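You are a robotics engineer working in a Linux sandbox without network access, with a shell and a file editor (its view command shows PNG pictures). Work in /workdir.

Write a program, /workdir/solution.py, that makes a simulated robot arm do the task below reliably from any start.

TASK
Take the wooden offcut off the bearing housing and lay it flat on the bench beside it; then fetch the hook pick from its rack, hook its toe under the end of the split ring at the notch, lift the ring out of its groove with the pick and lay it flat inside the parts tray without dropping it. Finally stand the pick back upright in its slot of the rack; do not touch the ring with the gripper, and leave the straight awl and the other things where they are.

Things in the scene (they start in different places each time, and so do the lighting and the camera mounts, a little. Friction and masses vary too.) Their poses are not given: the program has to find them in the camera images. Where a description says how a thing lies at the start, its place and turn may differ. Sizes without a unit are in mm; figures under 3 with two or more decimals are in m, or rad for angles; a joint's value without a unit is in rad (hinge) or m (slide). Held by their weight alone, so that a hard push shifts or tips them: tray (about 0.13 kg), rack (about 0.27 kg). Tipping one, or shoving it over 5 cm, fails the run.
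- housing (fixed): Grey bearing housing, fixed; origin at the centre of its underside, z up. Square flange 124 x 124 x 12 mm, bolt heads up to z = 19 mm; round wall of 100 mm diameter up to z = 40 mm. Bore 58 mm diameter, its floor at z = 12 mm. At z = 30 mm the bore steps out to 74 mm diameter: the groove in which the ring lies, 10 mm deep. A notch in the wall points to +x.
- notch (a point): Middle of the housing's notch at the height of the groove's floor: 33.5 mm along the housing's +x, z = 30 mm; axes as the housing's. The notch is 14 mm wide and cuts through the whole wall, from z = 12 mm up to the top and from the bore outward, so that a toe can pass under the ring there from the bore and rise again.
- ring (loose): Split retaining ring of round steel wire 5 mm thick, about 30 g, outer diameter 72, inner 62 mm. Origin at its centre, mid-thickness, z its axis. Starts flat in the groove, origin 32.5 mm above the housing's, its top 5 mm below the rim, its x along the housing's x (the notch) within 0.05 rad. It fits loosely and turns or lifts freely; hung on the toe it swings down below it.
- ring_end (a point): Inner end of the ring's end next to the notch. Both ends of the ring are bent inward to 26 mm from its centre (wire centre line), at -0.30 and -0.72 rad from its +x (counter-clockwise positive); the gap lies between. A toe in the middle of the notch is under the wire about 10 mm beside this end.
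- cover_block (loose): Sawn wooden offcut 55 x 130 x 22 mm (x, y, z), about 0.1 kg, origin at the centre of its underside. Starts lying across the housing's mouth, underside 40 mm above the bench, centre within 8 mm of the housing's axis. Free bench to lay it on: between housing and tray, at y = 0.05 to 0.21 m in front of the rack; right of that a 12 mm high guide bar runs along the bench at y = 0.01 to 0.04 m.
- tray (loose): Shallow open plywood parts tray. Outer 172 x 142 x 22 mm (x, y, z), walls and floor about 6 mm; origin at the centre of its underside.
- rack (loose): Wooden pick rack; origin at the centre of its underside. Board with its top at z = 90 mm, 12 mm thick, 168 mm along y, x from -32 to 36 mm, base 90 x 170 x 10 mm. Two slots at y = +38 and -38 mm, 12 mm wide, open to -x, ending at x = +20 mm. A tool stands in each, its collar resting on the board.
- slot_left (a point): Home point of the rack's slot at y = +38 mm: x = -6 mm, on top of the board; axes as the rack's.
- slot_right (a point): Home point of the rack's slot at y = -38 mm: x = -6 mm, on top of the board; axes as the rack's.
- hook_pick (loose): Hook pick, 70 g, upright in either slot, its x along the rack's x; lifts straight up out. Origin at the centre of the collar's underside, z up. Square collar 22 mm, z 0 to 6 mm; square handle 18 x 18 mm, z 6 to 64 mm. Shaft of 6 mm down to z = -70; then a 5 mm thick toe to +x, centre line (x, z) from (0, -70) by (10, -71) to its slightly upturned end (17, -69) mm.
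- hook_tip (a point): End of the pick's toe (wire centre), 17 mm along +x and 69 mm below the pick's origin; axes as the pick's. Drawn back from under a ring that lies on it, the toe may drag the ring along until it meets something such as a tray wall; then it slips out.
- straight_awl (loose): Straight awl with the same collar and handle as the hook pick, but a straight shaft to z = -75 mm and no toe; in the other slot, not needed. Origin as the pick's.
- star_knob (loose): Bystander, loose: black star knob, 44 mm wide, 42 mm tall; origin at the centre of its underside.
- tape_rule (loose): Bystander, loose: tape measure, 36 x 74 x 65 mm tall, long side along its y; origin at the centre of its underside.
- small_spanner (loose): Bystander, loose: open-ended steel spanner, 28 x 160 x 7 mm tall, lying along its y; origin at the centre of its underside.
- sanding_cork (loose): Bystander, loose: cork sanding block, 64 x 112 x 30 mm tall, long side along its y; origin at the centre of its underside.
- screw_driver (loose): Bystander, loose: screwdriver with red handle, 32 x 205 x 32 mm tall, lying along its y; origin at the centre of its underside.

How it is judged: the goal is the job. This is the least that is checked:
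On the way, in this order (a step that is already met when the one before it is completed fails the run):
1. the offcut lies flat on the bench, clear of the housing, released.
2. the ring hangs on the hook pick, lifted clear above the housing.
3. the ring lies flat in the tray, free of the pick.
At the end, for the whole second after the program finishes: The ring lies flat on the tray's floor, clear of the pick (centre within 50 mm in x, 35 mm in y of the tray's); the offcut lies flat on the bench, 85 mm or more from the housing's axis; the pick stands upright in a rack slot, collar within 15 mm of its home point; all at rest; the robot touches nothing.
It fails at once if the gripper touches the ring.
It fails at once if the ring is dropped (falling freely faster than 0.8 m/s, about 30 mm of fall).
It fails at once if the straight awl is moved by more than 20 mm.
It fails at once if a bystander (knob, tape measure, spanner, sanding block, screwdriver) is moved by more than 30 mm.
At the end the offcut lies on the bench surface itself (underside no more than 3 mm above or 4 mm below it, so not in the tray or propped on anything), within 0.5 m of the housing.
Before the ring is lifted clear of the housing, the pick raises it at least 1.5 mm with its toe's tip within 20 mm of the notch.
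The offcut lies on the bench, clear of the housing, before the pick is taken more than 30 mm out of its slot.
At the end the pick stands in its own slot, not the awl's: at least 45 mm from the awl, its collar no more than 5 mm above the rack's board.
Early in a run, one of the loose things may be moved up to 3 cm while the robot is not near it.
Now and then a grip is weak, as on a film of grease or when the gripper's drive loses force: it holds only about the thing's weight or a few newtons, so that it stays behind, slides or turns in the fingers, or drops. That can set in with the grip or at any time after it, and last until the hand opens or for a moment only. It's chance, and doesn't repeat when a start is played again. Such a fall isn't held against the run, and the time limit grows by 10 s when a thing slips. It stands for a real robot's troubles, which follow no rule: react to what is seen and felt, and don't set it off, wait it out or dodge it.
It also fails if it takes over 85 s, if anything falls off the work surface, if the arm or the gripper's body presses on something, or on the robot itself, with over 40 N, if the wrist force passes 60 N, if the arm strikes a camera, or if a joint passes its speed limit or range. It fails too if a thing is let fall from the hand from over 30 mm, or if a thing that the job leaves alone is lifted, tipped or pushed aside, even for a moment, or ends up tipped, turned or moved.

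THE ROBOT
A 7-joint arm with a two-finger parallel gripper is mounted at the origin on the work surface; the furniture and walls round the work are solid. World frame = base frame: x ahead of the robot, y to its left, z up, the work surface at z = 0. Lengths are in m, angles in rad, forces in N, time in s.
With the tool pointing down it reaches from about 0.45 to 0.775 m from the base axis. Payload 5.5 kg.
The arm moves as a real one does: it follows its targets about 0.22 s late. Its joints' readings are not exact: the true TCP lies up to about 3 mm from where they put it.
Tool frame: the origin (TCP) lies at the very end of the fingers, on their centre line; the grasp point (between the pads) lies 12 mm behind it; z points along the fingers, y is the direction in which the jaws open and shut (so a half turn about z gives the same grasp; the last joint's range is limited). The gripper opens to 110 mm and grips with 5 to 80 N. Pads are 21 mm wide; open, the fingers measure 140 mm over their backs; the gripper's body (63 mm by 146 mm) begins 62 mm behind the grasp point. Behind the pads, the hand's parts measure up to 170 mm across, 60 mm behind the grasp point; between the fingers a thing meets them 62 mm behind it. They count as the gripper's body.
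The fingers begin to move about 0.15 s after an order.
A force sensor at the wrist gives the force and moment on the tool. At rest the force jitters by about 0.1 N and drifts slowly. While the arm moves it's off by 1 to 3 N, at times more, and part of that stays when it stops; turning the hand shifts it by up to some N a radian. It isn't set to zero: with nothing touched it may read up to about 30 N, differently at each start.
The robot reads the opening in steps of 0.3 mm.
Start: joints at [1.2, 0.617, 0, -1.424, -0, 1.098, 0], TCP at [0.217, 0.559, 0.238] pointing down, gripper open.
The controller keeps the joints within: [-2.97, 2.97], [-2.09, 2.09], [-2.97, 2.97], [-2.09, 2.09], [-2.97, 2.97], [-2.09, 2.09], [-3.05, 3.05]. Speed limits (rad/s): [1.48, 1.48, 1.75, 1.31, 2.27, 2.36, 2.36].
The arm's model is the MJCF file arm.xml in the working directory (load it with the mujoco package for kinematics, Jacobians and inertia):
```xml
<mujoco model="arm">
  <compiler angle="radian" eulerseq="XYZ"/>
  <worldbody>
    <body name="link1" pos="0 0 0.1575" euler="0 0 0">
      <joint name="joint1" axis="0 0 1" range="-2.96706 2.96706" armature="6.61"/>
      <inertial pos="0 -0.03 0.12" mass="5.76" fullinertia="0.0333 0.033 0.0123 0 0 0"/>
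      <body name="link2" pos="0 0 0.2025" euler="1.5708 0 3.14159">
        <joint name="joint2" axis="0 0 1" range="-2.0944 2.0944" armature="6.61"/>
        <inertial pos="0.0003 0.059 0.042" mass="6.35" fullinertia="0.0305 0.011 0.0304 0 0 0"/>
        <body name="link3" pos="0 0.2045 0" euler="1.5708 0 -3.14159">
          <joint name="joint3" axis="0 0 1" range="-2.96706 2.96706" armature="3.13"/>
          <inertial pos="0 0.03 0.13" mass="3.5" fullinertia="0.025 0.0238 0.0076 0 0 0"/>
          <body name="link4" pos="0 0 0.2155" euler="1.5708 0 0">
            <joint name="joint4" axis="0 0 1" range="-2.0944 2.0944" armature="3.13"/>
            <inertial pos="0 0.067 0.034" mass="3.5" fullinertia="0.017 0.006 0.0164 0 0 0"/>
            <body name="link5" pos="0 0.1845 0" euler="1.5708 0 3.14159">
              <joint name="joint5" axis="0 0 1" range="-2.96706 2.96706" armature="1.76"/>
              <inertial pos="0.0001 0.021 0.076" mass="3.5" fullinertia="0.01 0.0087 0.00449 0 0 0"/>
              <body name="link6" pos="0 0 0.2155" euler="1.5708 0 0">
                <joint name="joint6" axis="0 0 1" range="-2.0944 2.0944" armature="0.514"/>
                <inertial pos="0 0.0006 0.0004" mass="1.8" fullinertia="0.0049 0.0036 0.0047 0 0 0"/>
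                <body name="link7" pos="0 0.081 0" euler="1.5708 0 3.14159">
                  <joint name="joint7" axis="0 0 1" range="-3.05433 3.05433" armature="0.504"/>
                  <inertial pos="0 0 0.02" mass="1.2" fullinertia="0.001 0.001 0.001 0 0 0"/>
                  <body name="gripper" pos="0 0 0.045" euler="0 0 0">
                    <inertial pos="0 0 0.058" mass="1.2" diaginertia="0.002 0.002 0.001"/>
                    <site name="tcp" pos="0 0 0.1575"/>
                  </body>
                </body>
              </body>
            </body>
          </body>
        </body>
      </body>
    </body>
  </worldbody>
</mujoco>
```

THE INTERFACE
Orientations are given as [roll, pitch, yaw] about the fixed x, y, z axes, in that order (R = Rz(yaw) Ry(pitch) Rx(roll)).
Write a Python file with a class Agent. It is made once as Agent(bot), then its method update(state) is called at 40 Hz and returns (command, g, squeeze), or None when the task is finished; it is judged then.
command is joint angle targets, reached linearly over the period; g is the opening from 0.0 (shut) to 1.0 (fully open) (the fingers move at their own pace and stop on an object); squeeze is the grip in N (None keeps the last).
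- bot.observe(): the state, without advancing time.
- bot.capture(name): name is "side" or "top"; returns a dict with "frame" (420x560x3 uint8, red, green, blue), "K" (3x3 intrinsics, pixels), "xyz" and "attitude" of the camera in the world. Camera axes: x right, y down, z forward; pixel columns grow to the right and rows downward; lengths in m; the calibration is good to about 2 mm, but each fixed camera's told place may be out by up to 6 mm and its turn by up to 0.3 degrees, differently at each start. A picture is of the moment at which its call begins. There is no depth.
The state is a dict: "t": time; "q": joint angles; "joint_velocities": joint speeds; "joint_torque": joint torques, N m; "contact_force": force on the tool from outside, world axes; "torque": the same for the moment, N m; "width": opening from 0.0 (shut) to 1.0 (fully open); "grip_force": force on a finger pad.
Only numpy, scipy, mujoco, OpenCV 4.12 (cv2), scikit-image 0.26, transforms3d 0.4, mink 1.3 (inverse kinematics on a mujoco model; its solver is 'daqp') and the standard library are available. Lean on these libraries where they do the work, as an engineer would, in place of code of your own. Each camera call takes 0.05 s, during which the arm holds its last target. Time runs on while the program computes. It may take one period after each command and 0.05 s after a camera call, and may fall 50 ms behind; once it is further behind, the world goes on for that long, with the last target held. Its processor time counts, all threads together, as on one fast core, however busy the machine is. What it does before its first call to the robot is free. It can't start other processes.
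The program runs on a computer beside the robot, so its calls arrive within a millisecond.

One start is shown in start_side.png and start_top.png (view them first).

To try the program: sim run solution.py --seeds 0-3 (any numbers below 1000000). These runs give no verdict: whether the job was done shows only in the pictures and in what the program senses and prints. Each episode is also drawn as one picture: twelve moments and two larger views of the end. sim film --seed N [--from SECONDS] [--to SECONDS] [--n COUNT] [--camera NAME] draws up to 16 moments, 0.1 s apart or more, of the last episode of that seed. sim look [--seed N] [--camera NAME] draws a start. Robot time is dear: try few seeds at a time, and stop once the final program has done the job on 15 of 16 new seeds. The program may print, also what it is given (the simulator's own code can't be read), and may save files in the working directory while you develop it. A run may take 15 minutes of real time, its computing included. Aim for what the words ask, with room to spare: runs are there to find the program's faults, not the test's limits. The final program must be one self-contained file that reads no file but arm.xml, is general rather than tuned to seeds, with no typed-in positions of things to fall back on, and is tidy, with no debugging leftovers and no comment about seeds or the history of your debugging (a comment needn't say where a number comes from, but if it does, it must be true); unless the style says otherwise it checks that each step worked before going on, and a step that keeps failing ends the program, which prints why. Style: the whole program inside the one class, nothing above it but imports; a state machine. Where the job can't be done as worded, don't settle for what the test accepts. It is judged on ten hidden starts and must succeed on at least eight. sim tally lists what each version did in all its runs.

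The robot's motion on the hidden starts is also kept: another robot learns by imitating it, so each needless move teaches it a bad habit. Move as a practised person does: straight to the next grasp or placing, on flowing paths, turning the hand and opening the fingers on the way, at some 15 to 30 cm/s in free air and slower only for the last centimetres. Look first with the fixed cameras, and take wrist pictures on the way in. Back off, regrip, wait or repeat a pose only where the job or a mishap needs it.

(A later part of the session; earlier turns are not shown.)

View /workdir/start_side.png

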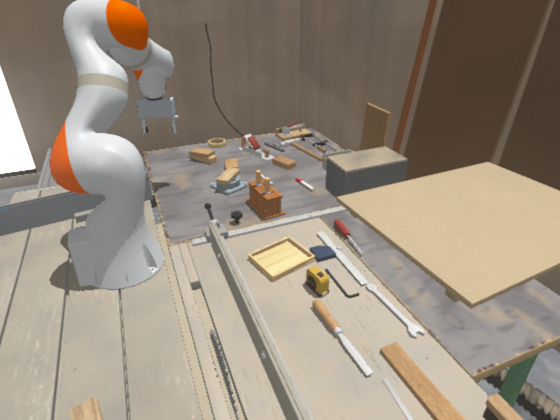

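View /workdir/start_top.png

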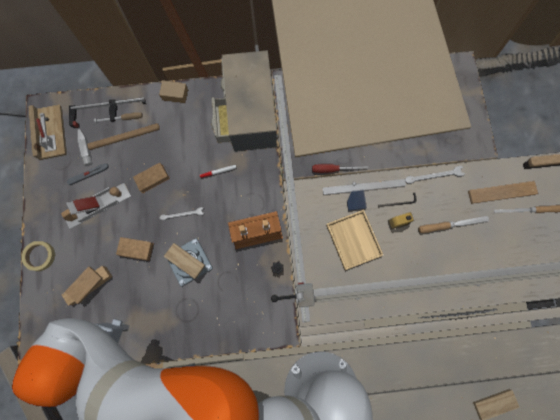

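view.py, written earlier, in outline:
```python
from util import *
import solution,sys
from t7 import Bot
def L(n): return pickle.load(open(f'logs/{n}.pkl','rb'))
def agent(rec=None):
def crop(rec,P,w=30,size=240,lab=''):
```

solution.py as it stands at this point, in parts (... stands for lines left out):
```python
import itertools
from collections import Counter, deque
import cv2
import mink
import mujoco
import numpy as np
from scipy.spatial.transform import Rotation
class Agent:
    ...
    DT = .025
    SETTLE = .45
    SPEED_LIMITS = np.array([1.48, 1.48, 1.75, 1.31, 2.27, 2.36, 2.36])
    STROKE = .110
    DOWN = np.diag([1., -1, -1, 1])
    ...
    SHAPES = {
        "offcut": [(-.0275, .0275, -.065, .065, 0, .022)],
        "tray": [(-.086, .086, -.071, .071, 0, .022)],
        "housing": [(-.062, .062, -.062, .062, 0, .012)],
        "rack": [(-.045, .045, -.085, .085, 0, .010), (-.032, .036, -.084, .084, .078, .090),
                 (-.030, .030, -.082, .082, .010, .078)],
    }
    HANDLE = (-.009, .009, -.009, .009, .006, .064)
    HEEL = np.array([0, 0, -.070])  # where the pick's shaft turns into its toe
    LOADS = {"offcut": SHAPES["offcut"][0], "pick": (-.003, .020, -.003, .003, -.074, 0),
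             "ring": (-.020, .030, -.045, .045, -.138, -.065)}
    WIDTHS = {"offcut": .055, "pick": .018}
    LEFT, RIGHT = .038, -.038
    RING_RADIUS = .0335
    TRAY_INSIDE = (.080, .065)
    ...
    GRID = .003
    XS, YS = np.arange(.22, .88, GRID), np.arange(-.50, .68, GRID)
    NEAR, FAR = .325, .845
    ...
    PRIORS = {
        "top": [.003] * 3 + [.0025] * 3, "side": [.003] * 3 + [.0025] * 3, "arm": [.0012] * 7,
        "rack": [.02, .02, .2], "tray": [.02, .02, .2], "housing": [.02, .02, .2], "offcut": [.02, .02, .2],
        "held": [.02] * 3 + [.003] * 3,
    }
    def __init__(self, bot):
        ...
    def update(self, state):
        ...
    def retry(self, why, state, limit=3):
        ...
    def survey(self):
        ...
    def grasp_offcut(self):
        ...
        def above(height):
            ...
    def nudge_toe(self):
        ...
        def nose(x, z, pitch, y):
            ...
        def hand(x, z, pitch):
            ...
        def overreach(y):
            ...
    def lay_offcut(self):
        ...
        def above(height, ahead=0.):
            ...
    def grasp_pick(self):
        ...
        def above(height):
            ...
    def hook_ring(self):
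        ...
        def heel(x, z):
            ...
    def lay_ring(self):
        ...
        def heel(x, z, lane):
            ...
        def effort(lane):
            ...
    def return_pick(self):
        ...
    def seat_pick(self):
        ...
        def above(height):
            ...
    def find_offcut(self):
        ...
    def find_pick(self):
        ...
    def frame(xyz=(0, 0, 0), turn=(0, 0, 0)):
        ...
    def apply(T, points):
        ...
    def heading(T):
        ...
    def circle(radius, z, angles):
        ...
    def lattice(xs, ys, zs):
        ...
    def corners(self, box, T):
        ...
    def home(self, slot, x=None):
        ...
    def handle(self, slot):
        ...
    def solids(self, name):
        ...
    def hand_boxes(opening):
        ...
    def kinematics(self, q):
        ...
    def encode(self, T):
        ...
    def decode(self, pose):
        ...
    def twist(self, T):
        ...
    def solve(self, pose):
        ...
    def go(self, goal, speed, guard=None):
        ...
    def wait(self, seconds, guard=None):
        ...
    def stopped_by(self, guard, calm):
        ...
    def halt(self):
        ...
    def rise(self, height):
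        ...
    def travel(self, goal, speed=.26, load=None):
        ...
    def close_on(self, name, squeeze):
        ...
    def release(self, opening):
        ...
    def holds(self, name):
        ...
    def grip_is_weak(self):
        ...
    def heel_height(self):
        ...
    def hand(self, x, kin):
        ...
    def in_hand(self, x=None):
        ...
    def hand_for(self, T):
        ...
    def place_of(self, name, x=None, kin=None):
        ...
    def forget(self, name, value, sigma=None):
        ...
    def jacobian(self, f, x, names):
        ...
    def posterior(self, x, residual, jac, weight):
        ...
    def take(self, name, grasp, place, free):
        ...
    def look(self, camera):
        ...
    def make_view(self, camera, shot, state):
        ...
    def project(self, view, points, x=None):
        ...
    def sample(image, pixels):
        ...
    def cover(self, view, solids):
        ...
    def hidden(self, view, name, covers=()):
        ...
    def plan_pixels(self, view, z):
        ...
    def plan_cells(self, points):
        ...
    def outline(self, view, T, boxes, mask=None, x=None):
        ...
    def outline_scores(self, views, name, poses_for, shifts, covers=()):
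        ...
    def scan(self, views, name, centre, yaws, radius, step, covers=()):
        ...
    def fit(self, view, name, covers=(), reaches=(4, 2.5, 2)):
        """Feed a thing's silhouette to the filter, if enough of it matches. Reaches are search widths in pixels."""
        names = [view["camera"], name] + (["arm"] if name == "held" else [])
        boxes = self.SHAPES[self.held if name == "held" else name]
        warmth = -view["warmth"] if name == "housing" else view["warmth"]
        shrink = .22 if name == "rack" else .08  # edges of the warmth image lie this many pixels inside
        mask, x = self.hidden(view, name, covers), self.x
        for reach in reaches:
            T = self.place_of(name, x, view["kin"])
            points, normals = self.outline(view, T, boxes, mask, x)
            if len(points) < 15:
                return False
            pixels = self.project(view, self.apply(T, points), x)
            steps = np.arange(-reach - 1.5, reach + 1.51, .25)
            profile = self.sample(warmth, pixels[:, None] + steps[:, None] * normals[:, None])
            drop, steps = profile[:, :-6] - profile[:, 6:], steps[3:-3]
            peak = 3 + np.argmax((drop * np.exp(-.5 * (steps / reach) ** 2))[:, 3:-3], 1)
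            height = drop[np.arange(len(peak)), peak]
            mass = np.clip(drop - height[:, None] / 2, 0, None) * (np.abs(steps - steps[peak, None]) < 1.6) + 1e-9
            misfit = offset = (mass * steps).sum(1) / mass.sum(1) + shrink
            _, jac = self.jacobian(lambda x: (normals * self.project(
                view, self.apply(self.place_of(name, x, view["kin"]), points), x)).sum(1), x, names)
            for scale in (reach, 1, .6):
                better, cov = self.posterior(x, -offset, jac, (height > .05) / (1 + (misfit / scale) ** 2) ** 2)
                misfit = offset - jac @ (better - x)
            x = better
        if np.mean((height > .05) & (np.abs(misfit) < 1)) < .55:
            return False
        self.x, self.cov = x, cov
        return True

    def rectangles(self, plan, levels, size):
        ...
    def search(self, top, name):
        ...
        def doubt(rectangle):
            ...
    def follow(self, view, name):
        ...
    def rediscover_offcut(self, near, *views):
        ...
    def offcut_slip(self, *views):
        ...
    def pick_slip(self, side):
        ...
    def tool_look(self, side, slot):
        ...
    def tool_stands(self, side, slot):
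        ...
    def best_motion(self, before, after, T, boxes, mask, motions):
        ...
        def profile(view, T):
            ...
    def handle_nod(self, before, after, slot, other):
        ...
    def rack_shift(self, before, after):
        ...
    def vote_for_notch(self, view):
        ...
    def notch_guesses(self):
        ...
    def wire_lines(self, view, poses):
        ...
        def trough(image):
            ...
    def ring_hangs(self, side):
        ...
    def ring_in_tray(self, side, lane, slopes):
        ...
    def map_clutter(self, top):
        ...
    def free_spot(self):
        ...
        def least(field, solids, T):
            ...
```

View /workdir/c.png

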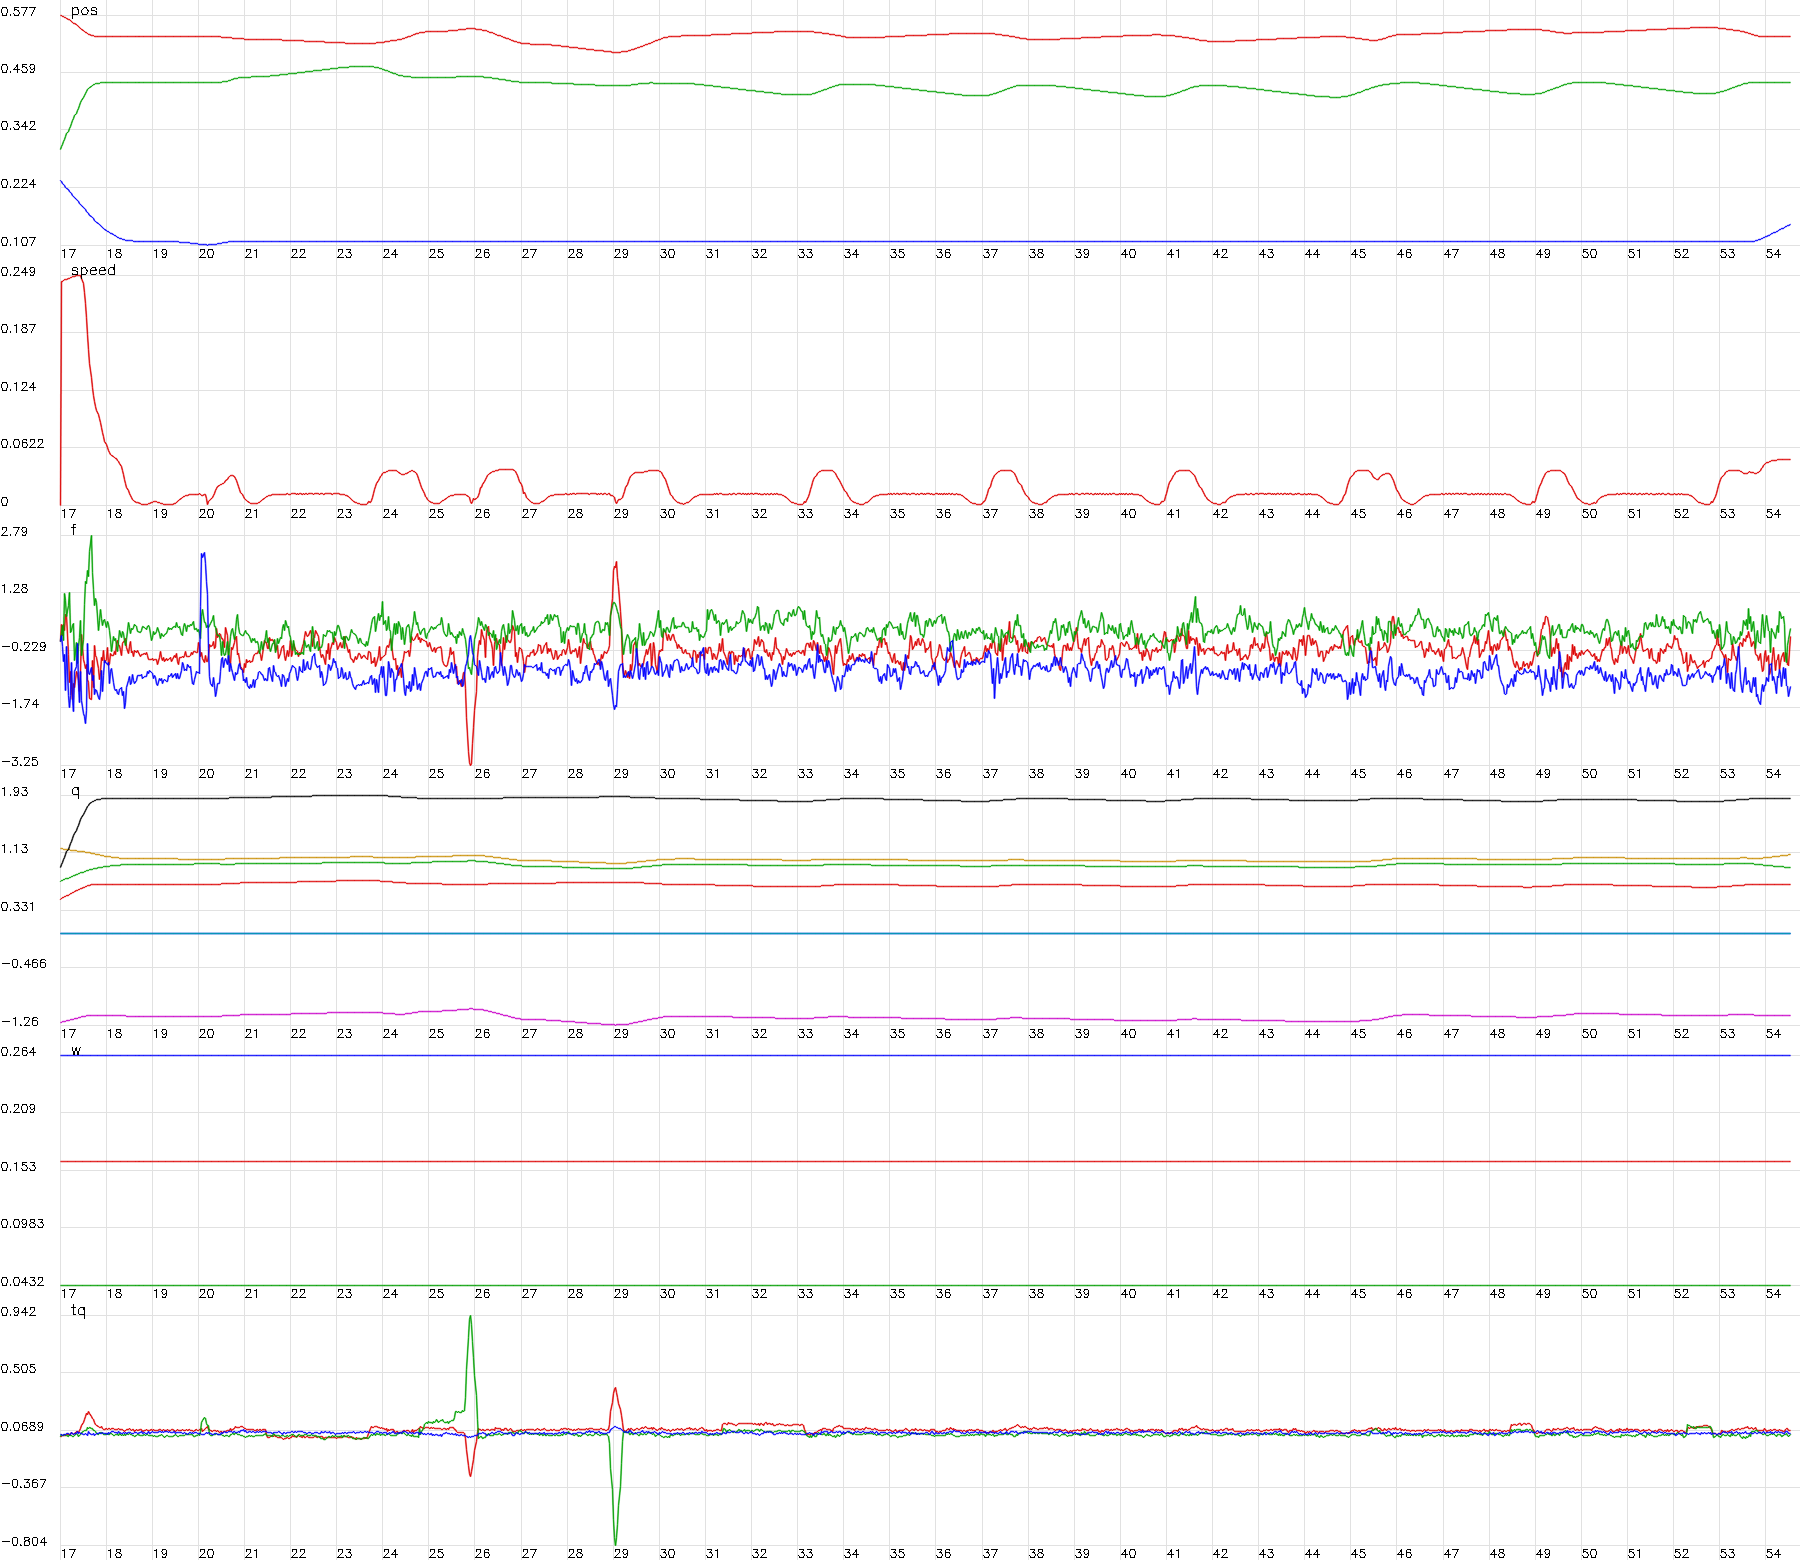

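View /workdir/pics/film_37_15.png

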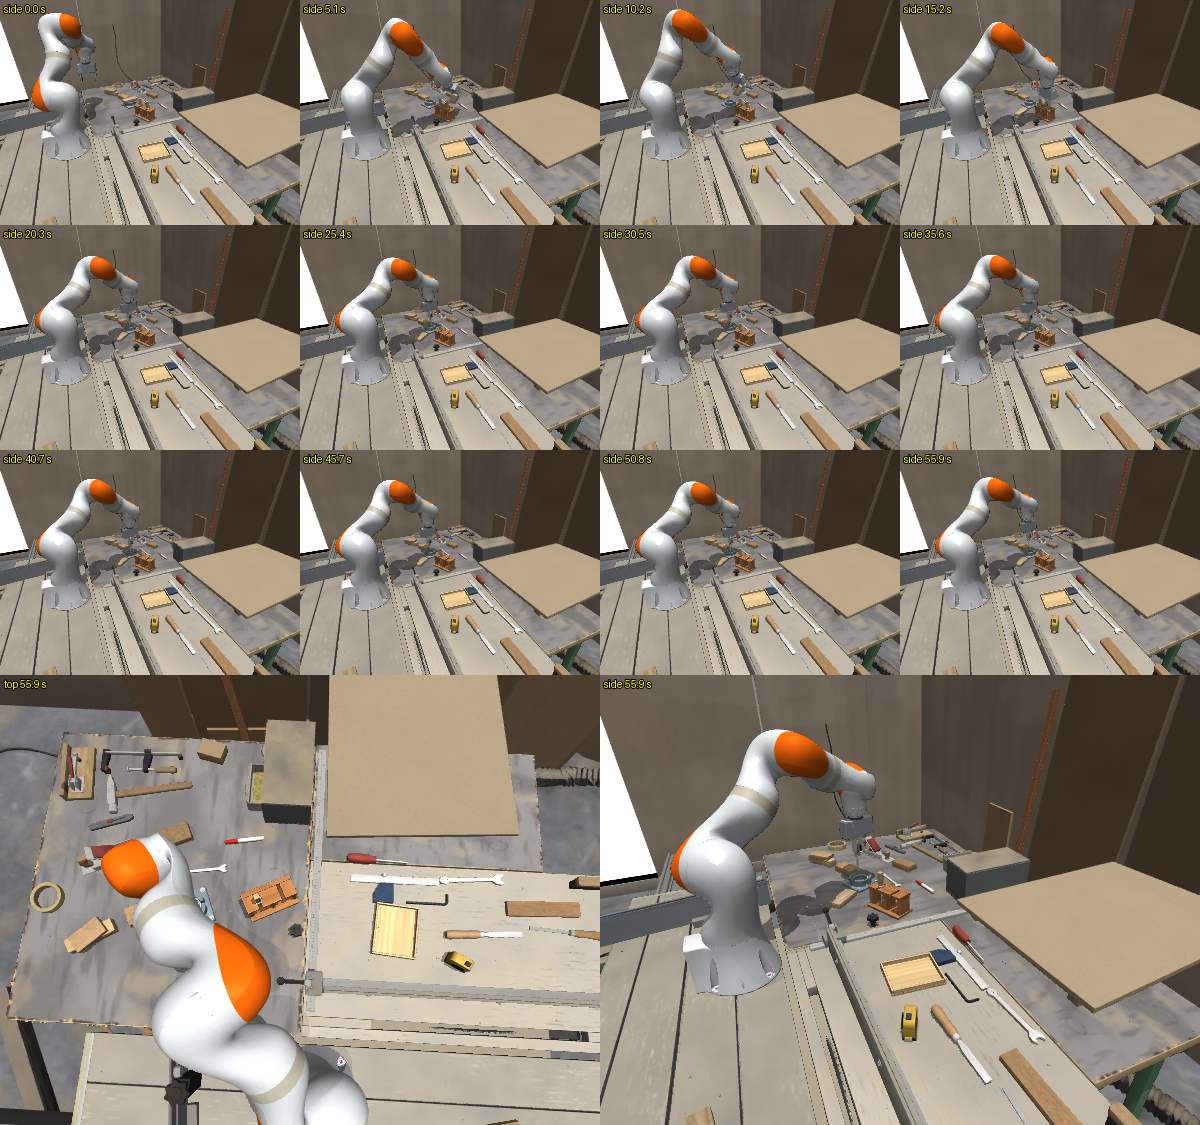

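```bash
cd /workdir && cat > t19.py <<'E'
from view import *
R=[]
for n in sys.argv[1:]:
    log,shots,x,slot=L(n);a=agent()
    for st,w in(('grasp_offcut',55),('grasp_pick',18)):
        i=[i for i,l in enumerate(log) if l[2]==st and l[0]['grip_force']>5][0]
        seg=log[i-16:i+4];T=a.kinematics(seg[-1][0]['q'])[0]
        M=np.array([T[:3,:3].T@(l[0]['torque']-seg[0][0]['torque']) for l in seg])
        plot('c.png',[l[0]['t'] for l in seg],{n+st:M[:-5].tolist()+[M[-6]]*5,'w':[(l[0]['width']*110-w)/2 for l in seg]},W=450,H=130);R.append(cv2.imread('c.png')[...,::-1])
save('a.png',grid(R,4))
E
python t19.py 55058 32585 40179 50555 12914 53337 62661 88669
python - <<'E'
from view import *
import os
n='55058';log,shots,x,slot=L(n)
R=[]
for r in [s for s in shots if s[0]=='top'][:2]+[shots[1],shots[2],shots[4],shots[-1]]:
    a=agent(shots[4]);v=a.make_view(*r[:3]);w=32;c=a.project(v,a.place_of('housing')[:3,3]+[0,0,.05]).astype(int);z=9
    im=cv2.resize(r[1]['frame'][c[1]-w:c[1]+w,c[0]-w:c[0]+w],None,fx=z,fy=z,interpolation=cv2.INTER_CUBIC)
    T=a.place_of('offcut') if r is not shots[4] else a.place_of('held',kin=v['kin'])
    P=a.apply(T,a.outline(v,T,a.SHAPES['offcut'])[0])
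    if r is shots[-1]:
        a=agent(r);T=a.place_of('held',kin=v['kin']);P=a.apply(T,a.outline(v,T,[(-.009,.009,-.009,.009,.006,.02),(-.003,.003,-.003,.003,-.073,0)])[0])
    for p in a.project(v,P):cv2.circle(im,tuple(np.round((p-c+w+.5)*z-.5).astype(int)),1,(255,0,0),-1)
    R.append(im)
save('b.png',grid(R,3))
E
```

View /workdir/a.png

View /workdir/b.png

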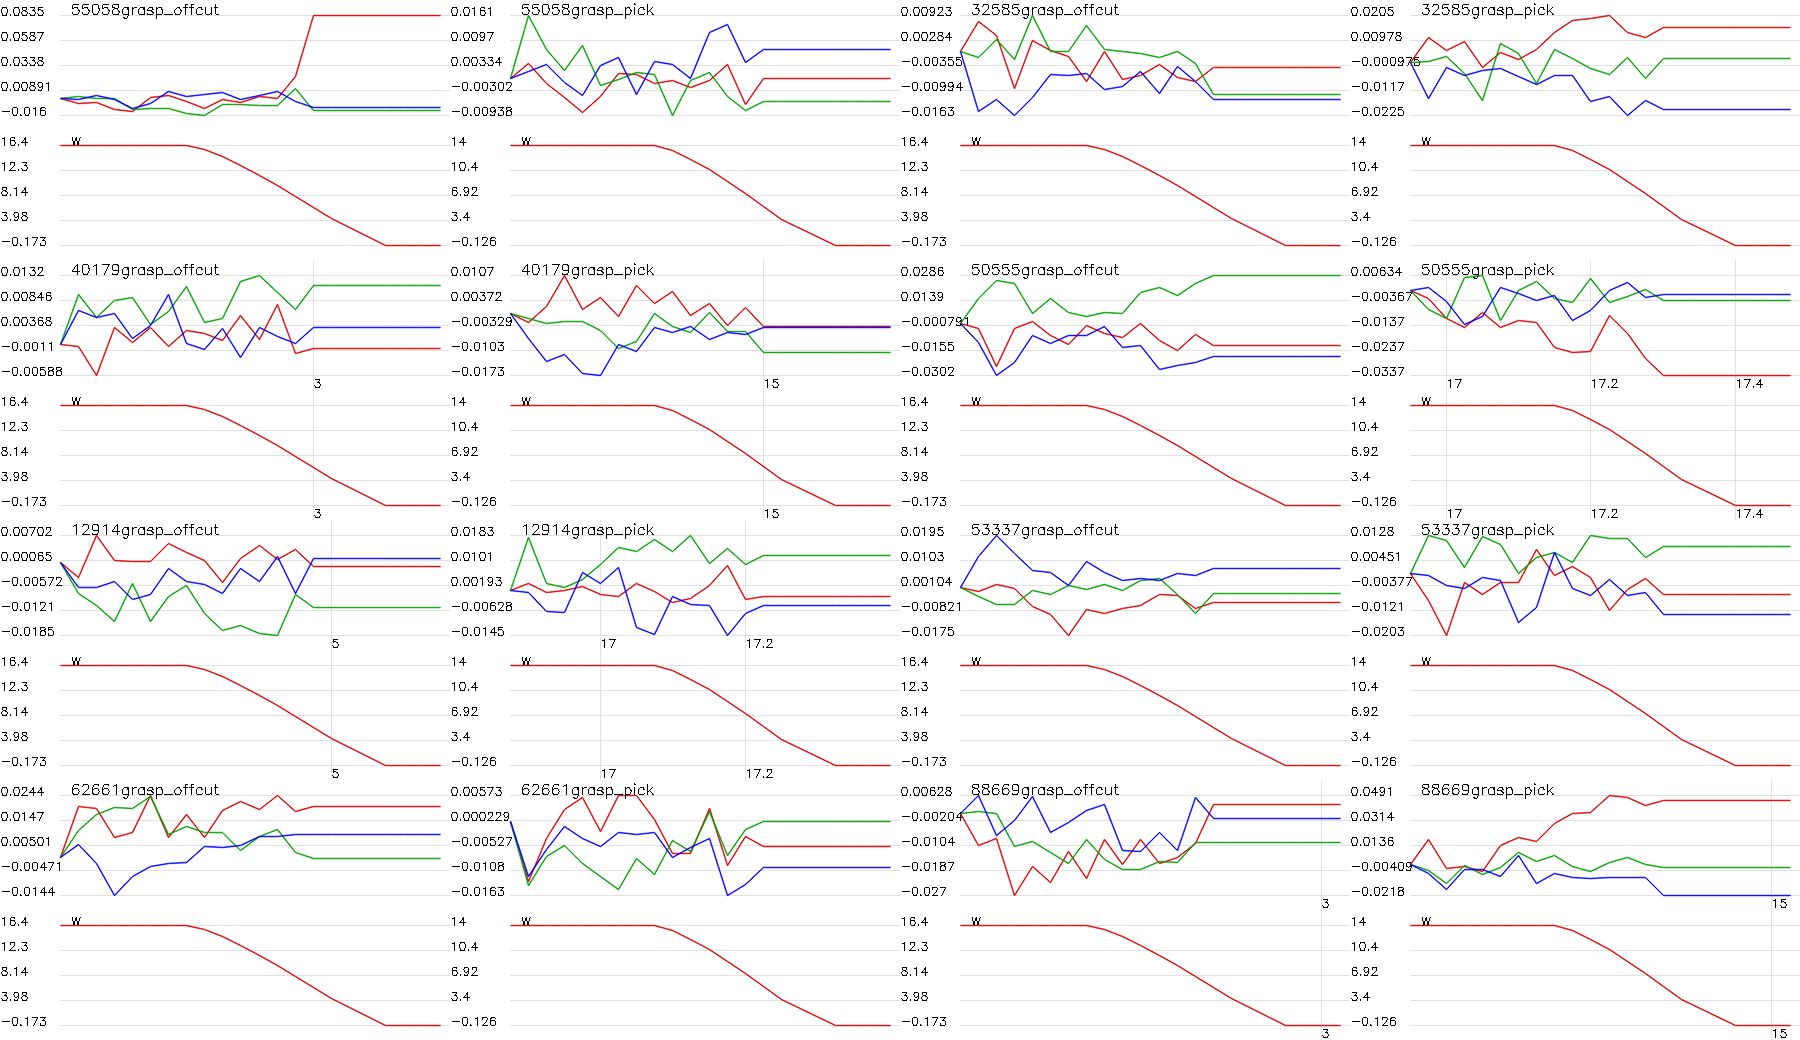

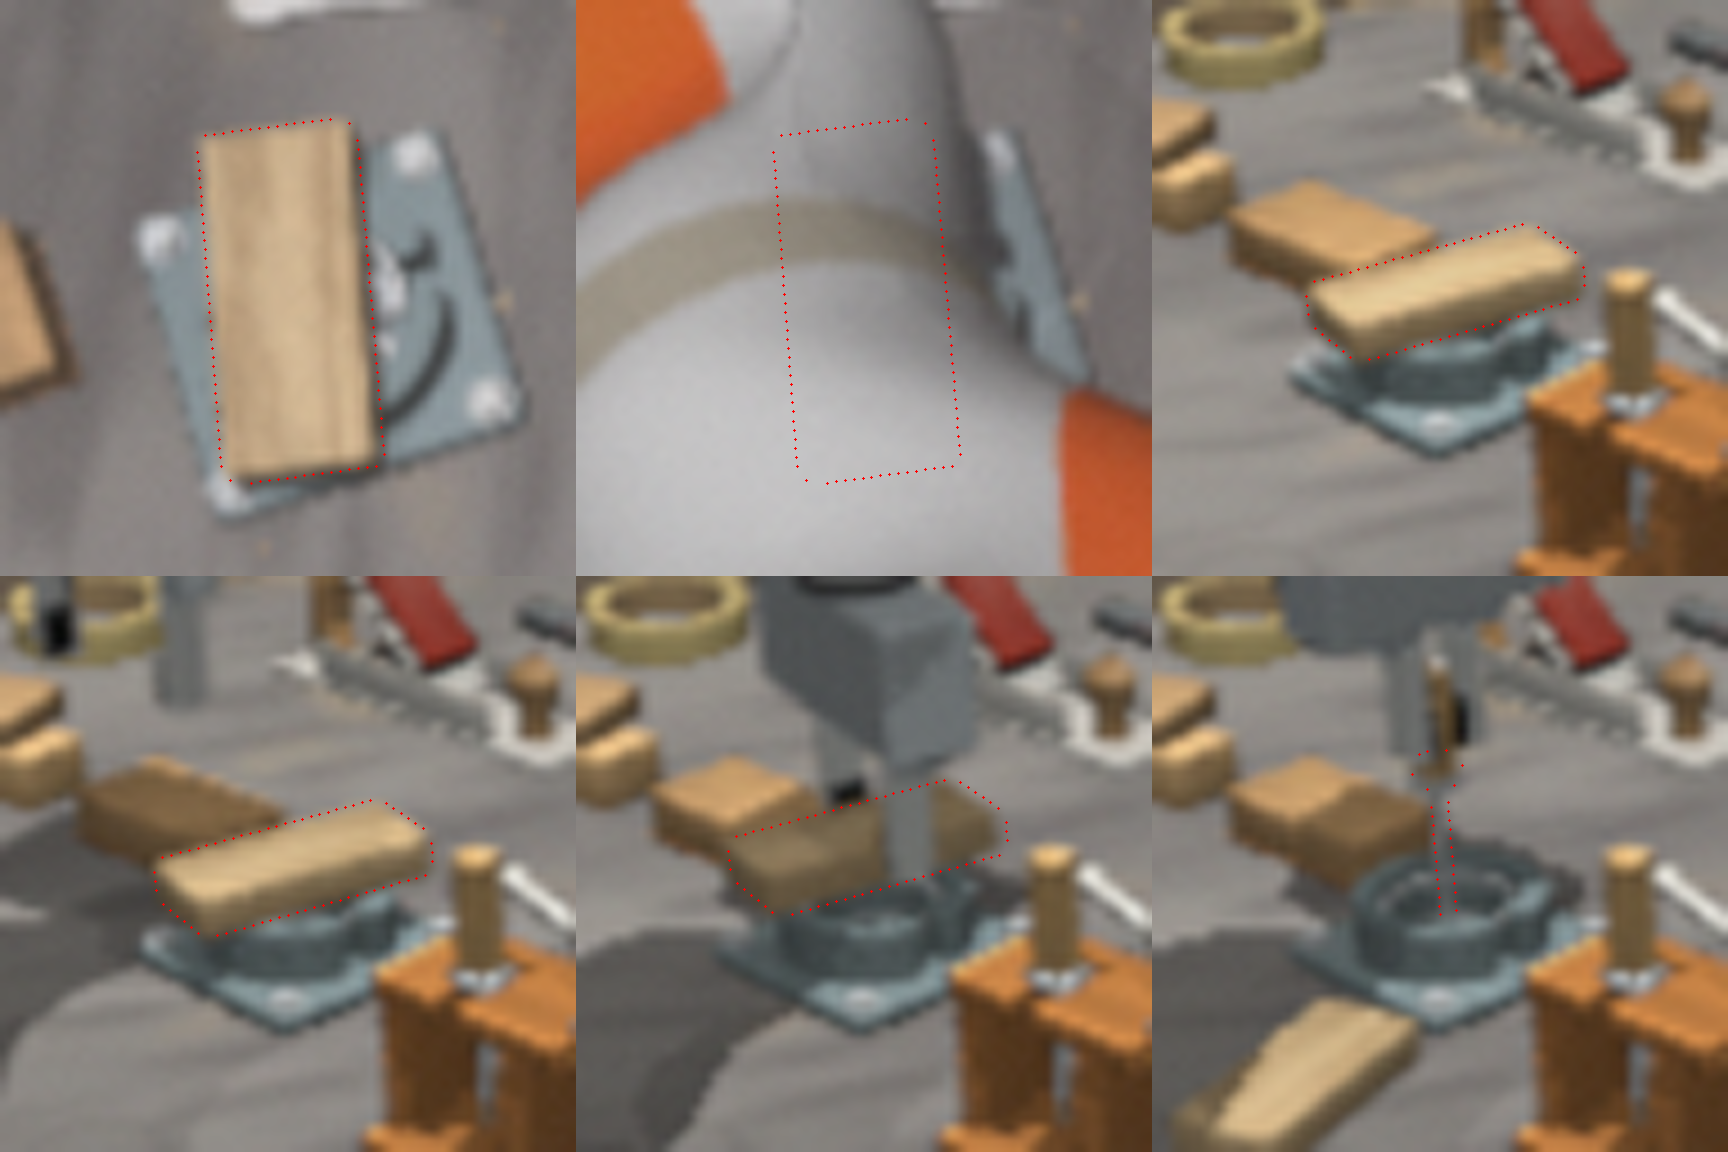

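```bash
cd /workdir && cat > t19.py <<'E'
from view import *
import glob
np.set_printoptions(precision=1,suppress=True,linewidth=220)
for f in sorted(glob.glob('logs/*.pkl')):
    n=f[5:10];log,shots,x,slot=L(n);a=agent()
    print(n,'top',x[a.at['top']]*1e3,'side',x[a.at['side']]*1e3,'arm',x[a.at['arm']]*1e3, shots[0][1]['K'][0,0].round(1),shots[0][1]['K'][:2,2],shots[0][1]['xyz']*1e3)
    for st,w in(('grasp_offcut',55),('grasp_pick',18)):
        i=[i for i,l in enumerate(log) if l[2]==st and l[0]['grip_force']>5][0]
        seg=log[i-9:i+3];T=a.kinematics(seg[-1][0]['q'])[0]
        M=np.array([T[:3,:3].T@(l[0]['torque']-seg[0][0]['torque']) for l in seg])
        print('   gap',np.array([(l[0]['width']*110-w)/2 for l in seg]),'\n   Mx ',M[:,0]*100)
E
python t19.py
```

```text
12914 top [-2.1 -0.3 -2.5 -1.5  2.4 -0.3] side [-1.1 -2.5  0.5 -0.7 -0.  -0.8] arm [ 0.5 -0.3  0.3  0.8 -0.  -0.4 -0. ] 396.9 [284.2 213.9] [ 301.4   60.  1369.5]
   gap [16.4 15.7 14.5 13.1 11.4  9.7  7.9  6.   4.2 -0.2 -0.2 -0.2] 
   Mx  [  0.   -0.2  -0.8  -0.1   0.2  -0.2   0.1  -0.4  -0.1 -13.1 -18.8 -20.7]
   gap [14.  14.  13.3 12.  10.6  8.9  7.2  5.4  3.5 -0.1 -0.1 -0.1] 
   Mx  [ 0.  -0.3 -0.6 -0.5 -0.1  0.6 -0.5 -0.4 -0.3  6.1  8.4  9.7]
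32585 top [-0.3 -1.5  0.9 -0.5  0.1  0.8] side [ 0.2 -2.5  0.6 -3.9  0.2 -2.1] arm [ 0.4  0.1  0.3  0.1  0.  -0.1 -0. ] 396.9 [284.2 213.9] [ 290.2   70.3 1393.3]
   gap [16.4 15.7 14.5 13.1 11.4  9.7  7.9  6.   4.2 -0.2 -0.2 -0.2] 
   Mx  [ 0.   0.8  0.1  0.2  0.4  0.1 -0.   0.4  2.5 10.9 10.2 10.9]
   gap [14.  14.  13.3 12.  10.6  8.9  7.2  5.4  3.5 -0.1 -0.1 -0.1] 
   Mx  [0.  0.7 1.3 1.3 1.5 0.7 0.5 1.  1.4 6.5 6.1 7. ]
40179 top [ 3.3 -0.3  0.5 -0.4 -2.6  1.4] side [-0.9 -0.8 -1.4 -2.5  1.9 -1.6] arm [ 0.3 -0.1  0.2  0.  -0.  -0.1 -0. ] 396.9 [284.2 213.9] [ 278.5   72.6 1360.8]
   gap [16.4 15.7 14.5 13.1 11.4  9.7  7.9  6.   4.2 -0.2 -0.2 -0.2] 
   Mx  [ 0.  -0.1 -0.2  0.3 -0.2  0.5 -0.4 -0.3 -0.  -4.9 -5.  -6.3]
   gap [14.  14.  13.3 12.  10.6  8.9  7.2  5.4  3.5 -0.1 -0.1 -0.1] 
   Mx  [ 0.  -0.5 -0.2 -0.8 -0.5 -1.1 -0.6 -1.2 -0.4 -0.1  1.3  1.5]
50555 top [-0.8 -1.1 -0.7 -2.   0.6  1.2] side [ 0.3 -5.1  0.8  1.1  1.3 -4.3] arm [ 0.8 -0.1  0.6  0.3  0.  -0.2 -0. ] 396.9 [284.2 213.9] [ 282.2   66.3 1392.5]
   gap [16.4 15.7 14.5 13.1 11.4  9.7  7.9  6.   4.2 -0.2 -0.2 -0.2] 
   Mx  [  0.   -0.5  -0.7   0.1  -0.9  -1.5  -0.6  -1.2  -0.5  -9.3 -16.9 -18.2]
   gap [14.  14.  13.3 12.  10.6  8.9  7.2  5.4  3.5 -0.1 -0.1 -0.1] 
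   Mx  [ 0.  -1.  -1.2 -1.2  0.3 -0.4 -1.4 -2.1 -0.8  5.   4.5  4.7]
53337 top [ 1.1 -2.7 -1.5 -2.4 -1.  -2. ] side [ 1.4 -1.2  3.3  0.3 -0.1 -1.5] arm [ 0.8  0.2  0.7 -0.1 -0.   0.  -0. ] 396.9 [284.2 213.9] [ 277.3   69.8 1360.9]
   gap [16.4 15.7 14.5 13.1 11.4  9.7  7.9  6.   4.2 -0.2 -0.2 -0.2] 
   Mx  [ 0.  -0.1  0.   0.2  0.6  0.5  0.   0.3  0.2  9.8 12.1 13.1]
   gap [14.  14.  13.3 12.  10.6  8.9  7.2  5.4  3.5 -0.1 -0.1 -0.1] 
   Mx  [ 0.  -0.8 -0.6 -0.9 -2.  -1.3 -1.  -1.5 -1.7  2.6  0.9  0.3]
55058 top [ 1.  -0.6  3.5 -0.  -1.4 -2.3] side [ 1.1 -3.5  4.6 -0.  -1.4 -0.3] arm [ 0.5  0.1  0.5 -0.1  0.   0.  -0. ] 396.9 [284.2 213.9] [ 281.1   58.4 1360.1]
   gap [16.4 15.7 14.5 13.1 11.4  9.7  7.9  6.   4.2 -0.2 -0.2 -0.2] 
   Mx  [ 0.  -0.7  0.2 -0.   0.6  0.3  2.5  8.6  0.1 10.9 12.3 13.3]
   gap [14.  14.  13.3 12.  10.6  8.9  7.2  5.4  3.5 -0.1 -0.1 -0.1] 
   Mx  [ 0.  -0.2 -0.1 -0.3 -0.1  0.3 -0.7 -0.1 -0.8  1.8 -1.8 -3. ]
62661 top [ 1.   1.5  0.4  0.8 -1.7  0.1] side [-1.5 -3.   0.9  1.1  1.6 -0.8] arm [ 0.4  0.   0.4  0.3 -0.  -0.2 -0. ] 396.9 [284.2 213.9] [ 275.1   69.1 1391.8]
   gap [16.4 15.7 14.5 13.1 11.4  9.7  7.9  6.   4.2 -0.2 -0.2 -0.2] 
   Mx  [ 0.  -0.9  0.1  0.5  0.2  0.8  0.1  0.3 -0.1 13.  19.6 23.5]
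   gap [14.  14.  13.3 12.  10.6  8.9  7.2  5.4  3.5 -0.1 -0.1 -0.1] 
   Mx  [ 0.  -0.5 -1.3 -1.3 -0.3 -1.5 -0.9 -1.1 -0.6  3.7  6.1  8.2]
88669 top [ 1.9 -1.3  1.1 -1.7 -1.7  0.4] side [ 0.8 -0.3  3.   0.9  0.3 -1.6] arm [ 0.3 -0.   0.2 -0.1  0.1 -0.   0.1] 396.9 [284.2 213.9] [ 298.3   82.1 1358.4]
   gap [16.4 15.7 14.5 13.1 11.4  9.7  7.9  6.   4.2 -0.2 -0.2 -0.2] 
   Mx  [ 0.   1.3  0.5  1.3  0.5  0.7  1.2  2.4  1.7 -1.6 -0.3 -1.6]
   gap [14.  14.  13.3 12.  10.6  8.9  7.2  5.4  3.5 -0.1 -0.1 -0.1] 
   Mx  [0.  1.3 2.  2.1 3.3 3.1 2.5 2.9 3.5 7.9 7.7 8.2]
```

```bash
cd /workdir && ls logs_old data; cat t7.py | head -20; cat > t20.py <<'E'
from view import *
import glob
np.set_printoptions(precision=2,suppress=True,linewidth=220)
B=solution.Agent
class A(B):
    PRIORS=dict(B.PRIORS);EX=[.01,1.,1.,.04]
    PRIORS['top']=B.PRIORS['top']+EX;PRIORS['side']=B.PRIORS['side']+EX
    def project(s,view,points,x=None):
        e=(s.x if x is None else x)[s.at[view['camera']]]
        p=(points-view['xyz']-e[:3])@(cv2.Rodrigues(e[3:6])[0]@view['R']);u=p[...,:2]/p[...,2:]
        return u*(1+e[6]+e[9]*(u**2).sum(-1,keepdims=True))*np.diag(view['K'])[:2]+view['K'][:2,2]+e[7:9]
def replay(cls,shots,hook=None):
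    a=cls(Bot(None));V=[a.make_view(*r[:3]) for r in shots[:12]]
    it=iter(V[:2]);a.look=lambda c:next(it)
    try: next(a.survey())
    except StopIteration: pass
    k=[i for i,r in enumerate(shots) if r[5]=='grasp_offcut' and r[0]=='side'][1] if len(shots)>2 else None
    if k is None: return a
    grasp=a.frame((0,.008,.0055),(0,0,-np.pi/2))@a.DOWN
    if abs(a.twist(a.place_of('offcut')@grasp))>np.pi/2:a.x[a.at['offcut'][2]]+=np.pi
    a.state=shots[k-1][2]
    if hook: hook(a)
    a.take('offcut',grasp,lambda x:a.place_of('offcut',x),free=[1,2]);a.fit(V[k],'held')
    N=[i for i,r in enumerate(shots[:12]) if r[5]=='nudge_toe' and r[0]=='top']
    for i in N[:2]: a.offcut_slip(V[i-1],V[i])
    g=[r for r in shots if r[5]=='grasp_pick' and r[0]=='top']
    if g: a.fit(a.make_view(*g[0][:3]),'housing')
    return a
if __name__=='__main__':
    I=0;h=0
    for f in sorted(glob.glob('logs/*.pkl')+glob.glob('logs_old/*.pkl')):
        shots=pickle.load(open(f,'rb'))[1]
        try: a=replay(A,shots)
        except Exception as e: print(f,repr(e));continue
        i=np.r_[a.at['top'][6:],a.at['side'][6:]];C=np.linalg.inv(a.cov[np.ix_(i,i)]);P=np.diag(1/np.square(A.EX*2))
        I=I+C-P;h=h+C@a.x[i];sc=np.array([100,1,1,100]*2)
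        print(f,a.x[i]*sc,np.sqrt(np.diag(a.cov))[i]*sc)
    C=np.linalg.inv(I+P);print(C@h*sc,np.sqrt(np.diag(C))*sc)
E
python t20.py
```

```text
data:
s0.pkl
s1.pkl
s10.pkl
s11.pkl
s12.pkl
s13.pkl
s14.pkl
s15.pkl
s16.pkl
s2.pkl
s3.pkl
s4.pkl
s5.pkl
s6.pkl
s7.pkl
s8.pkl
s9.pkl

logs_old:
12832.pkl
16140.pkl
44864.pkl
73567.pkl
75803.pkl
78785.pkl
79329.pkl
83830.pkl
84220.pkl
93721.pkl
from util import *
import solution,time
q0=np.array([1.2, 0.617, 0, -1.424, -0, 1.098, 0])
class Bot:
    def __init__(s,d):s.d=d;s.q=q0;s.t=0;s.w=1
    def observe(s):return dict(q=s.q,t=s.t,width=s.w,contact_force=np.zeros(3),grip_force=20,torque=np.zeros(3))
    def capture(s,n):return s.d[n]
if __name__=='__main__':
  ims=[]
  for k in range(16):
    b=Bot(load(k));a=solution.Agent(b);t=time.process_time();a.update(b.observe());t=time.process_time()-t
    a.nominal_hold=np.linalg.inv(a.frame((0, .008, .0055), (0, 0, -np.pi / 2)) @ a.DOWN)
    t1=time.process_time();T=a.free_spot();t1=time.process_time()-t1
    print(k,a.step.__name__,a.x[a.at['housing']].round(3),T[:2,3].round(2),'%.3f %.3f'%(t,t1))
    v=a.look('top');im=np.dstack([a.sample(b.d['top']['frame'][...,i].copy(),a.plan_pixels(v,.01)) for i in range(3)])
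    im[a.clutter,0]=255
    for S in(a.corners(a.SHAPES['offcut'][0],T),a.solids('housing')[0]):cv2.polylines(im,[cv2.convexHull(a.plan_cells(S).round().astype('i4'))],True,(0,255,0))
    ims.append(cv2.resize(im.transpose(1,0,2)[::-1,::-1],None,fx=1.25,fy=1.25))
  save('a.png',grid(ims,4))
logs/12914.pkl [-0.04  0.11 -0.76  1.57 -0.27 -0.1  -0.11 -2.01] [0.35 0.79 0.81 2.11 0.36 0.78 0.75 3.71]
logs/32585.pkl [-0.13 -0.29 -0.01 -0.36 -0.36 -0.55 -0.97 -0.44] [0.32 0.8  0.81 2.75 0.32 0.78 0.74 3.85]
logs/40179.pkl [-0.13  0.07  0.62  2.69 -0.16 -0.31 -0.75 -0.04] [0.34 0.81 0.82 3.33 0.34 0.77 0.75 3.77]
logs/50555.pkl [-0.53 -0.25 -0.38  3.71 -0.83 -0.71  0.09 -0.2 ] [0.33 0.8  0.8  2.21 0.34 0.78 0.74 3.78]
logs/53337.pkl [-0.25 -0.52  0.04  4.78 -0.52 -0.32  0.   -0.05] [0.34 0.81 0.8  3.48 0.35 0.77 0.76 3.85]
logs/55058.pkl [-0.35 -0.35  0.18 -2.34 -0.92 -0.23 -0.13 -2.11] [0.35 0.81 0.83 2.14 0.37 0.77 0.75 3.33]
logs/62661.pkl [-0.28  0.39  0.31  1.23 -0.55  0.03  0.12 -0.17] [0.34 0.8  0.8  2.32 0.35 0.77 0.74 3.79]
logs/88669.pkl [-0.24 -0.3   0.4   2.24 -0.21 -0.26  0.14 -0.26] [0.34 0.81 0.81 3.47 0.32 0.77 0.75 3.87]
logs_old/12832.pkl [-0.44  0.15  0.38  0.3  -0.25 -0.06  0.41 -2.13] [0.33 0.8  0.82 2.14 0.35 0.78 0.75 3.57]
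logs_old/16140.pkl [-0.42 -0.18  0.78 -1.78  0.13 -0.38 -0.28  0.01] [0.33 0.81 0.82 1.78 0.33 0.79 0.76 3.85]
logs_old/44864.pkl [-0.03  0.52 -0.37  2.44 -0.24 -0.38  0.04  0.98] [0.34 0.81 0.81 2.18 0.36 0.78 0.75 3.86]
logs_old/73567.pkl [-0.24 -0.39  0.48  1.52 -0.45  0.29  0.07 -1.08] [0.32 0.8  0.82 2.13 0.33 0.78 0.75 3.89]
logs_old/75803.pkl [-0.18  0.33 -0.79 -0.54 -0.52 -0.87 -0.2  -2.63] [0.34 0.8  0.8  2.9  0.36 0.76 0.74 3.77]
logs_old/78785.pkl [-0.85  0.59  0.08  0.76 -0.72 -0.49 -0.62 -1.75] [0.38 0.8  0.8  2.42 0.38 0.76 0.75 3.48]
logs_old/79329.pkl [-0.42  0.18 -0.45  1.72 -0.89 -0.49 -0.27 -0.59] [0.32 0.81 0.83 1.71 0.36 0.78 0.75 3.86]
logs_old/83830.pkl [ 0.1  -0.03 -0.52  4.37  0.08 -0.1  -1.15 -1.24] [0.33 0.8  0.82 3.53 0.34 0.78 0.75 3.79]
logs_old/84220.pkl [-0.02  0.09 -0.04  1.29 -0.61  0.38 -0.5  -0.75] [0.33 0.8  0.8  3.48 0.33 0.77 0.75 3.86]
logs_old/93721.pkl [ 0.26  0.62 -0.2  -0.37 -0.98  0.69  0.22 -0.82] [0.32 0.82 0.8  3.54 0.36 0.77 0.75 3.9 ]
[-0.26  0.07 -0.01  1.2  -0.42 -0.5  -0.49 -4.41] [0.09 0.3  0.31 0.71 0.11 0.28 0.26 2.2 ]
```

```bash
cd /workdir && cat > t21.py <<'E'
from t20 import *
import inspect,textwrap
src=textwrap.dedent(inspect.getsource(B.fit))
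src=src.replace("better, cov = self.posterior(x, -offset, jac, (height > .05) / (1 + (misfit / scale) ** 2) ** 2)","better, cov = self.post2(x, -offset, jac, self.W*(height > .05) / (1 + (misfit / scale) ** 2) ** 2,normals)")
ns=dict(np=np);exec(src,ns)
def mk(sb,ss,W=1,cam=None,arm=None):
    class V(B):
        fit=ns['fit'];PRIORS=dict(B.PRIORS)
        if cam: PRIORS['top']=PRIORS['side']=[cam[0]]*3+[cam[1]]*3
        if arm: PRIORS['arm']=[arm]*7
        def post2(s,x,res,jac,w,normals):
            U=np.c_[np.full(len(w),sb),normals*ss];WU=w[:,None]*U
            gain=jac.T*w-(jac.T@WU)@np.linalg.solve(np.eye(3)+U.T@WU,WU.T)
            cov=np.linalg.inv(np.linalg.inv(s.cov)+gain@jac)
            return s.x-cov@gain@(res+jac@(s.x-x)),cov
    V.W=W;return V
files=sorted(glob.glob('logs/*.pkl')+glob.glob('logs_old/*.pkl'));D=[pickle.load(open(f,'rb')) for f in files]
def touch(log):
    a=agent();i=[i for i,l in enumerate(log) if l[2]=='grasp_offcut' and l[0]['grip_force']>5][0]
    T=a.kinematics(log[i][0]['q'])[0];return (T[:3,:3].T@(log[i][0]['torque']-log[i-7][0]['torque']))[0]*100,log[i][0]['q']
np.set_printoptions(precision=1)
TT=[touch(d[0]) for d in D];print('Mx      ',np.array([t[0] for t in TT]))
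for par in [(0,0),(.3,0),(.3,.1),(.3,0,4),(.3,.1,4),(.3,.1,4,None,.002)]:
    V=mk(*par);E=[];X=[]
    for d,(m,q) in zip(D,TT):
        a=replay(V,d[1]);E.append((np.linalg.inv(a.hand(a.x,a.kinematics(q)))@a.place_of('offcut'))[1,3]*1e3);X.append(a.x[:19]*1e3)
    print(par,np.array(E));print('     mean',np.mean(X,0),'\n     s15 ',X[5])
E
python t21.py
```

```text
Mx       [-12.4  10.8  -4.7  -8.6   9.8  10.7  12.8  -2.1  21.1   2.9 -16.5  -2.8  15.4  12.6 -12.5   9.3 -15.4 -17. ]
(0, 0) [ 0.1 -3.5 -2.8 -2.9 -2.3 -3.6 -0.5 -3.2 -0.  -0.2  0.6 -4.6 -2.9 -0.3 -3.4 -1.5  1.3  1.4]
     mean [ 0.1 -0.4  0.6 -0.5 -0.2 -0.2 -0.2 -1.9  1.5 -0.5  0.5 -1.2  0.4 -0.1  0.3  0.2 -0.  -0.1 -0. ] 
     s15  [ 0.9 -0.6  3.2 -0.1 -1.4 -2.3  1.2 -3.   3.9  0.  -1.4 -0.3  0.5  0.1  0.4 -0.1  0.   0.  -0. ]
(0.3, 0) [ 0.  -3.6 -2.7 -2.9 -2.8 -5.3 -0.6 -3.1 -0.4  0.3  0.6 -4.3 -3.2 -0.3 -3.2 -1.4  1.4  1.4]
     mean [-0.  -0.9  0.1 -0.5  0.1  0.   0.  -0.3  0.1 -0.4  0.5 -1.1  0.3 -0.1  0.2  0.2  0.  -0.1 -0. ] 
     s15  [ 0.8 -1.1  0.1 -0.9 -0.2 -1.9  1.1 -1.   1.2  0.5 -0.9  0.   0.3  0.1  0.3 -0.2 -0.   0.  -0. ]
(0.3, 0.1) [ 0.  -3.6 -2.7 -2.9 -2.7 -5.3 -0.5 -3.1 -0.4  0.3  0.6 -4.3 -3.  -0.4 -3.3 -1.4  1.5  1.4]
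     mean [-0.  -0.9  0.  -0.5  0.1 -0.   0.  -0.4  0.1 -0.4  0.4 -1.   0.3 -0.   0.2  0.2  0.  -0.1 -0. ] 
     s15  [ 0.8 -1.1  0.  -0.9 -0.2 -1.8  1.  -1.   1.2  0.5 -0.9 -0.   0.3  0.1  0.3 -0.2 -0.   0.  -0. ]
(0.3, 0, 4) [ 0.1 -3.7 -2.8 -3.  -3.2 -5.9 -0.7 -3.3  0.1  0.5  0.7 -4.  -3.4 -0.4 -2.5 -1.7  1.2  1.7]
     mean [ 0.1 -1.2  0.3 -0.3  0.2 -0.   0.  -0.2  0.3 -0.4  0.9 -1.3  0.4 -0.1  0.3  0.2  0.  -0.1 -0. ] 
     s15  [ 1.4 -0.5 -1.  -1.5  0.5 -2.1  1.1 -1.1  1.4  0.3 -0.5  0.2  0.3  0.1  0.3 -0.1 -0.  -0.  -0. ]
(0.3, 0.1, 4) [ 0.1 -3.8 -2.8 -3.  -2.9 -6.  -0.6 -3.3 -0.1  0.4  0.7 -4.  -3.2 -0.4 -2.6 -1.8  1.3  1.6]
     mean [ 0.2 -1.1  0.  -0.4  0.3 -0.  -0.  -0.2  0.1 -0.4  0.6 -1.2  0.4 -0.1  0.3  0.2  0.  -0.1 -0. ] 
     s15  [ 1.4 -0.6 -1.3 -1.4  0.5 -1.9  0.9 -1.1  1.6  0.2 -0.7  0.2  0.3  0.1  0.3 -0.1 -0.  -0.  -0. ]
(0.3, 0.1, 4, None, 0.002) [ 0.2 -3.7 -2.8 -3.  -3.  -5.9 -0.6 -3.3 -0.   0.4  0.7 -3.6 -3.3 -0.5 -2.4 -1.8  1.2  1.6]
     mean [ 0.2 -0.9  0.2 -0.3  0.2  0.1  0.1 -0.1  0.1 -0.4  0.5 -1.   0.7 -0.1  0.5  0.3  0.1 -0.2  0. ] 
     s15  [ 1.3 -0.4 -1.2 -1.4  0.6 -1.7  0.8 -0.9  1.7  0.2 -0.7  0.3  0.7  0.1  0.5 -0.3 -0.  -0.1 -0.1]
```

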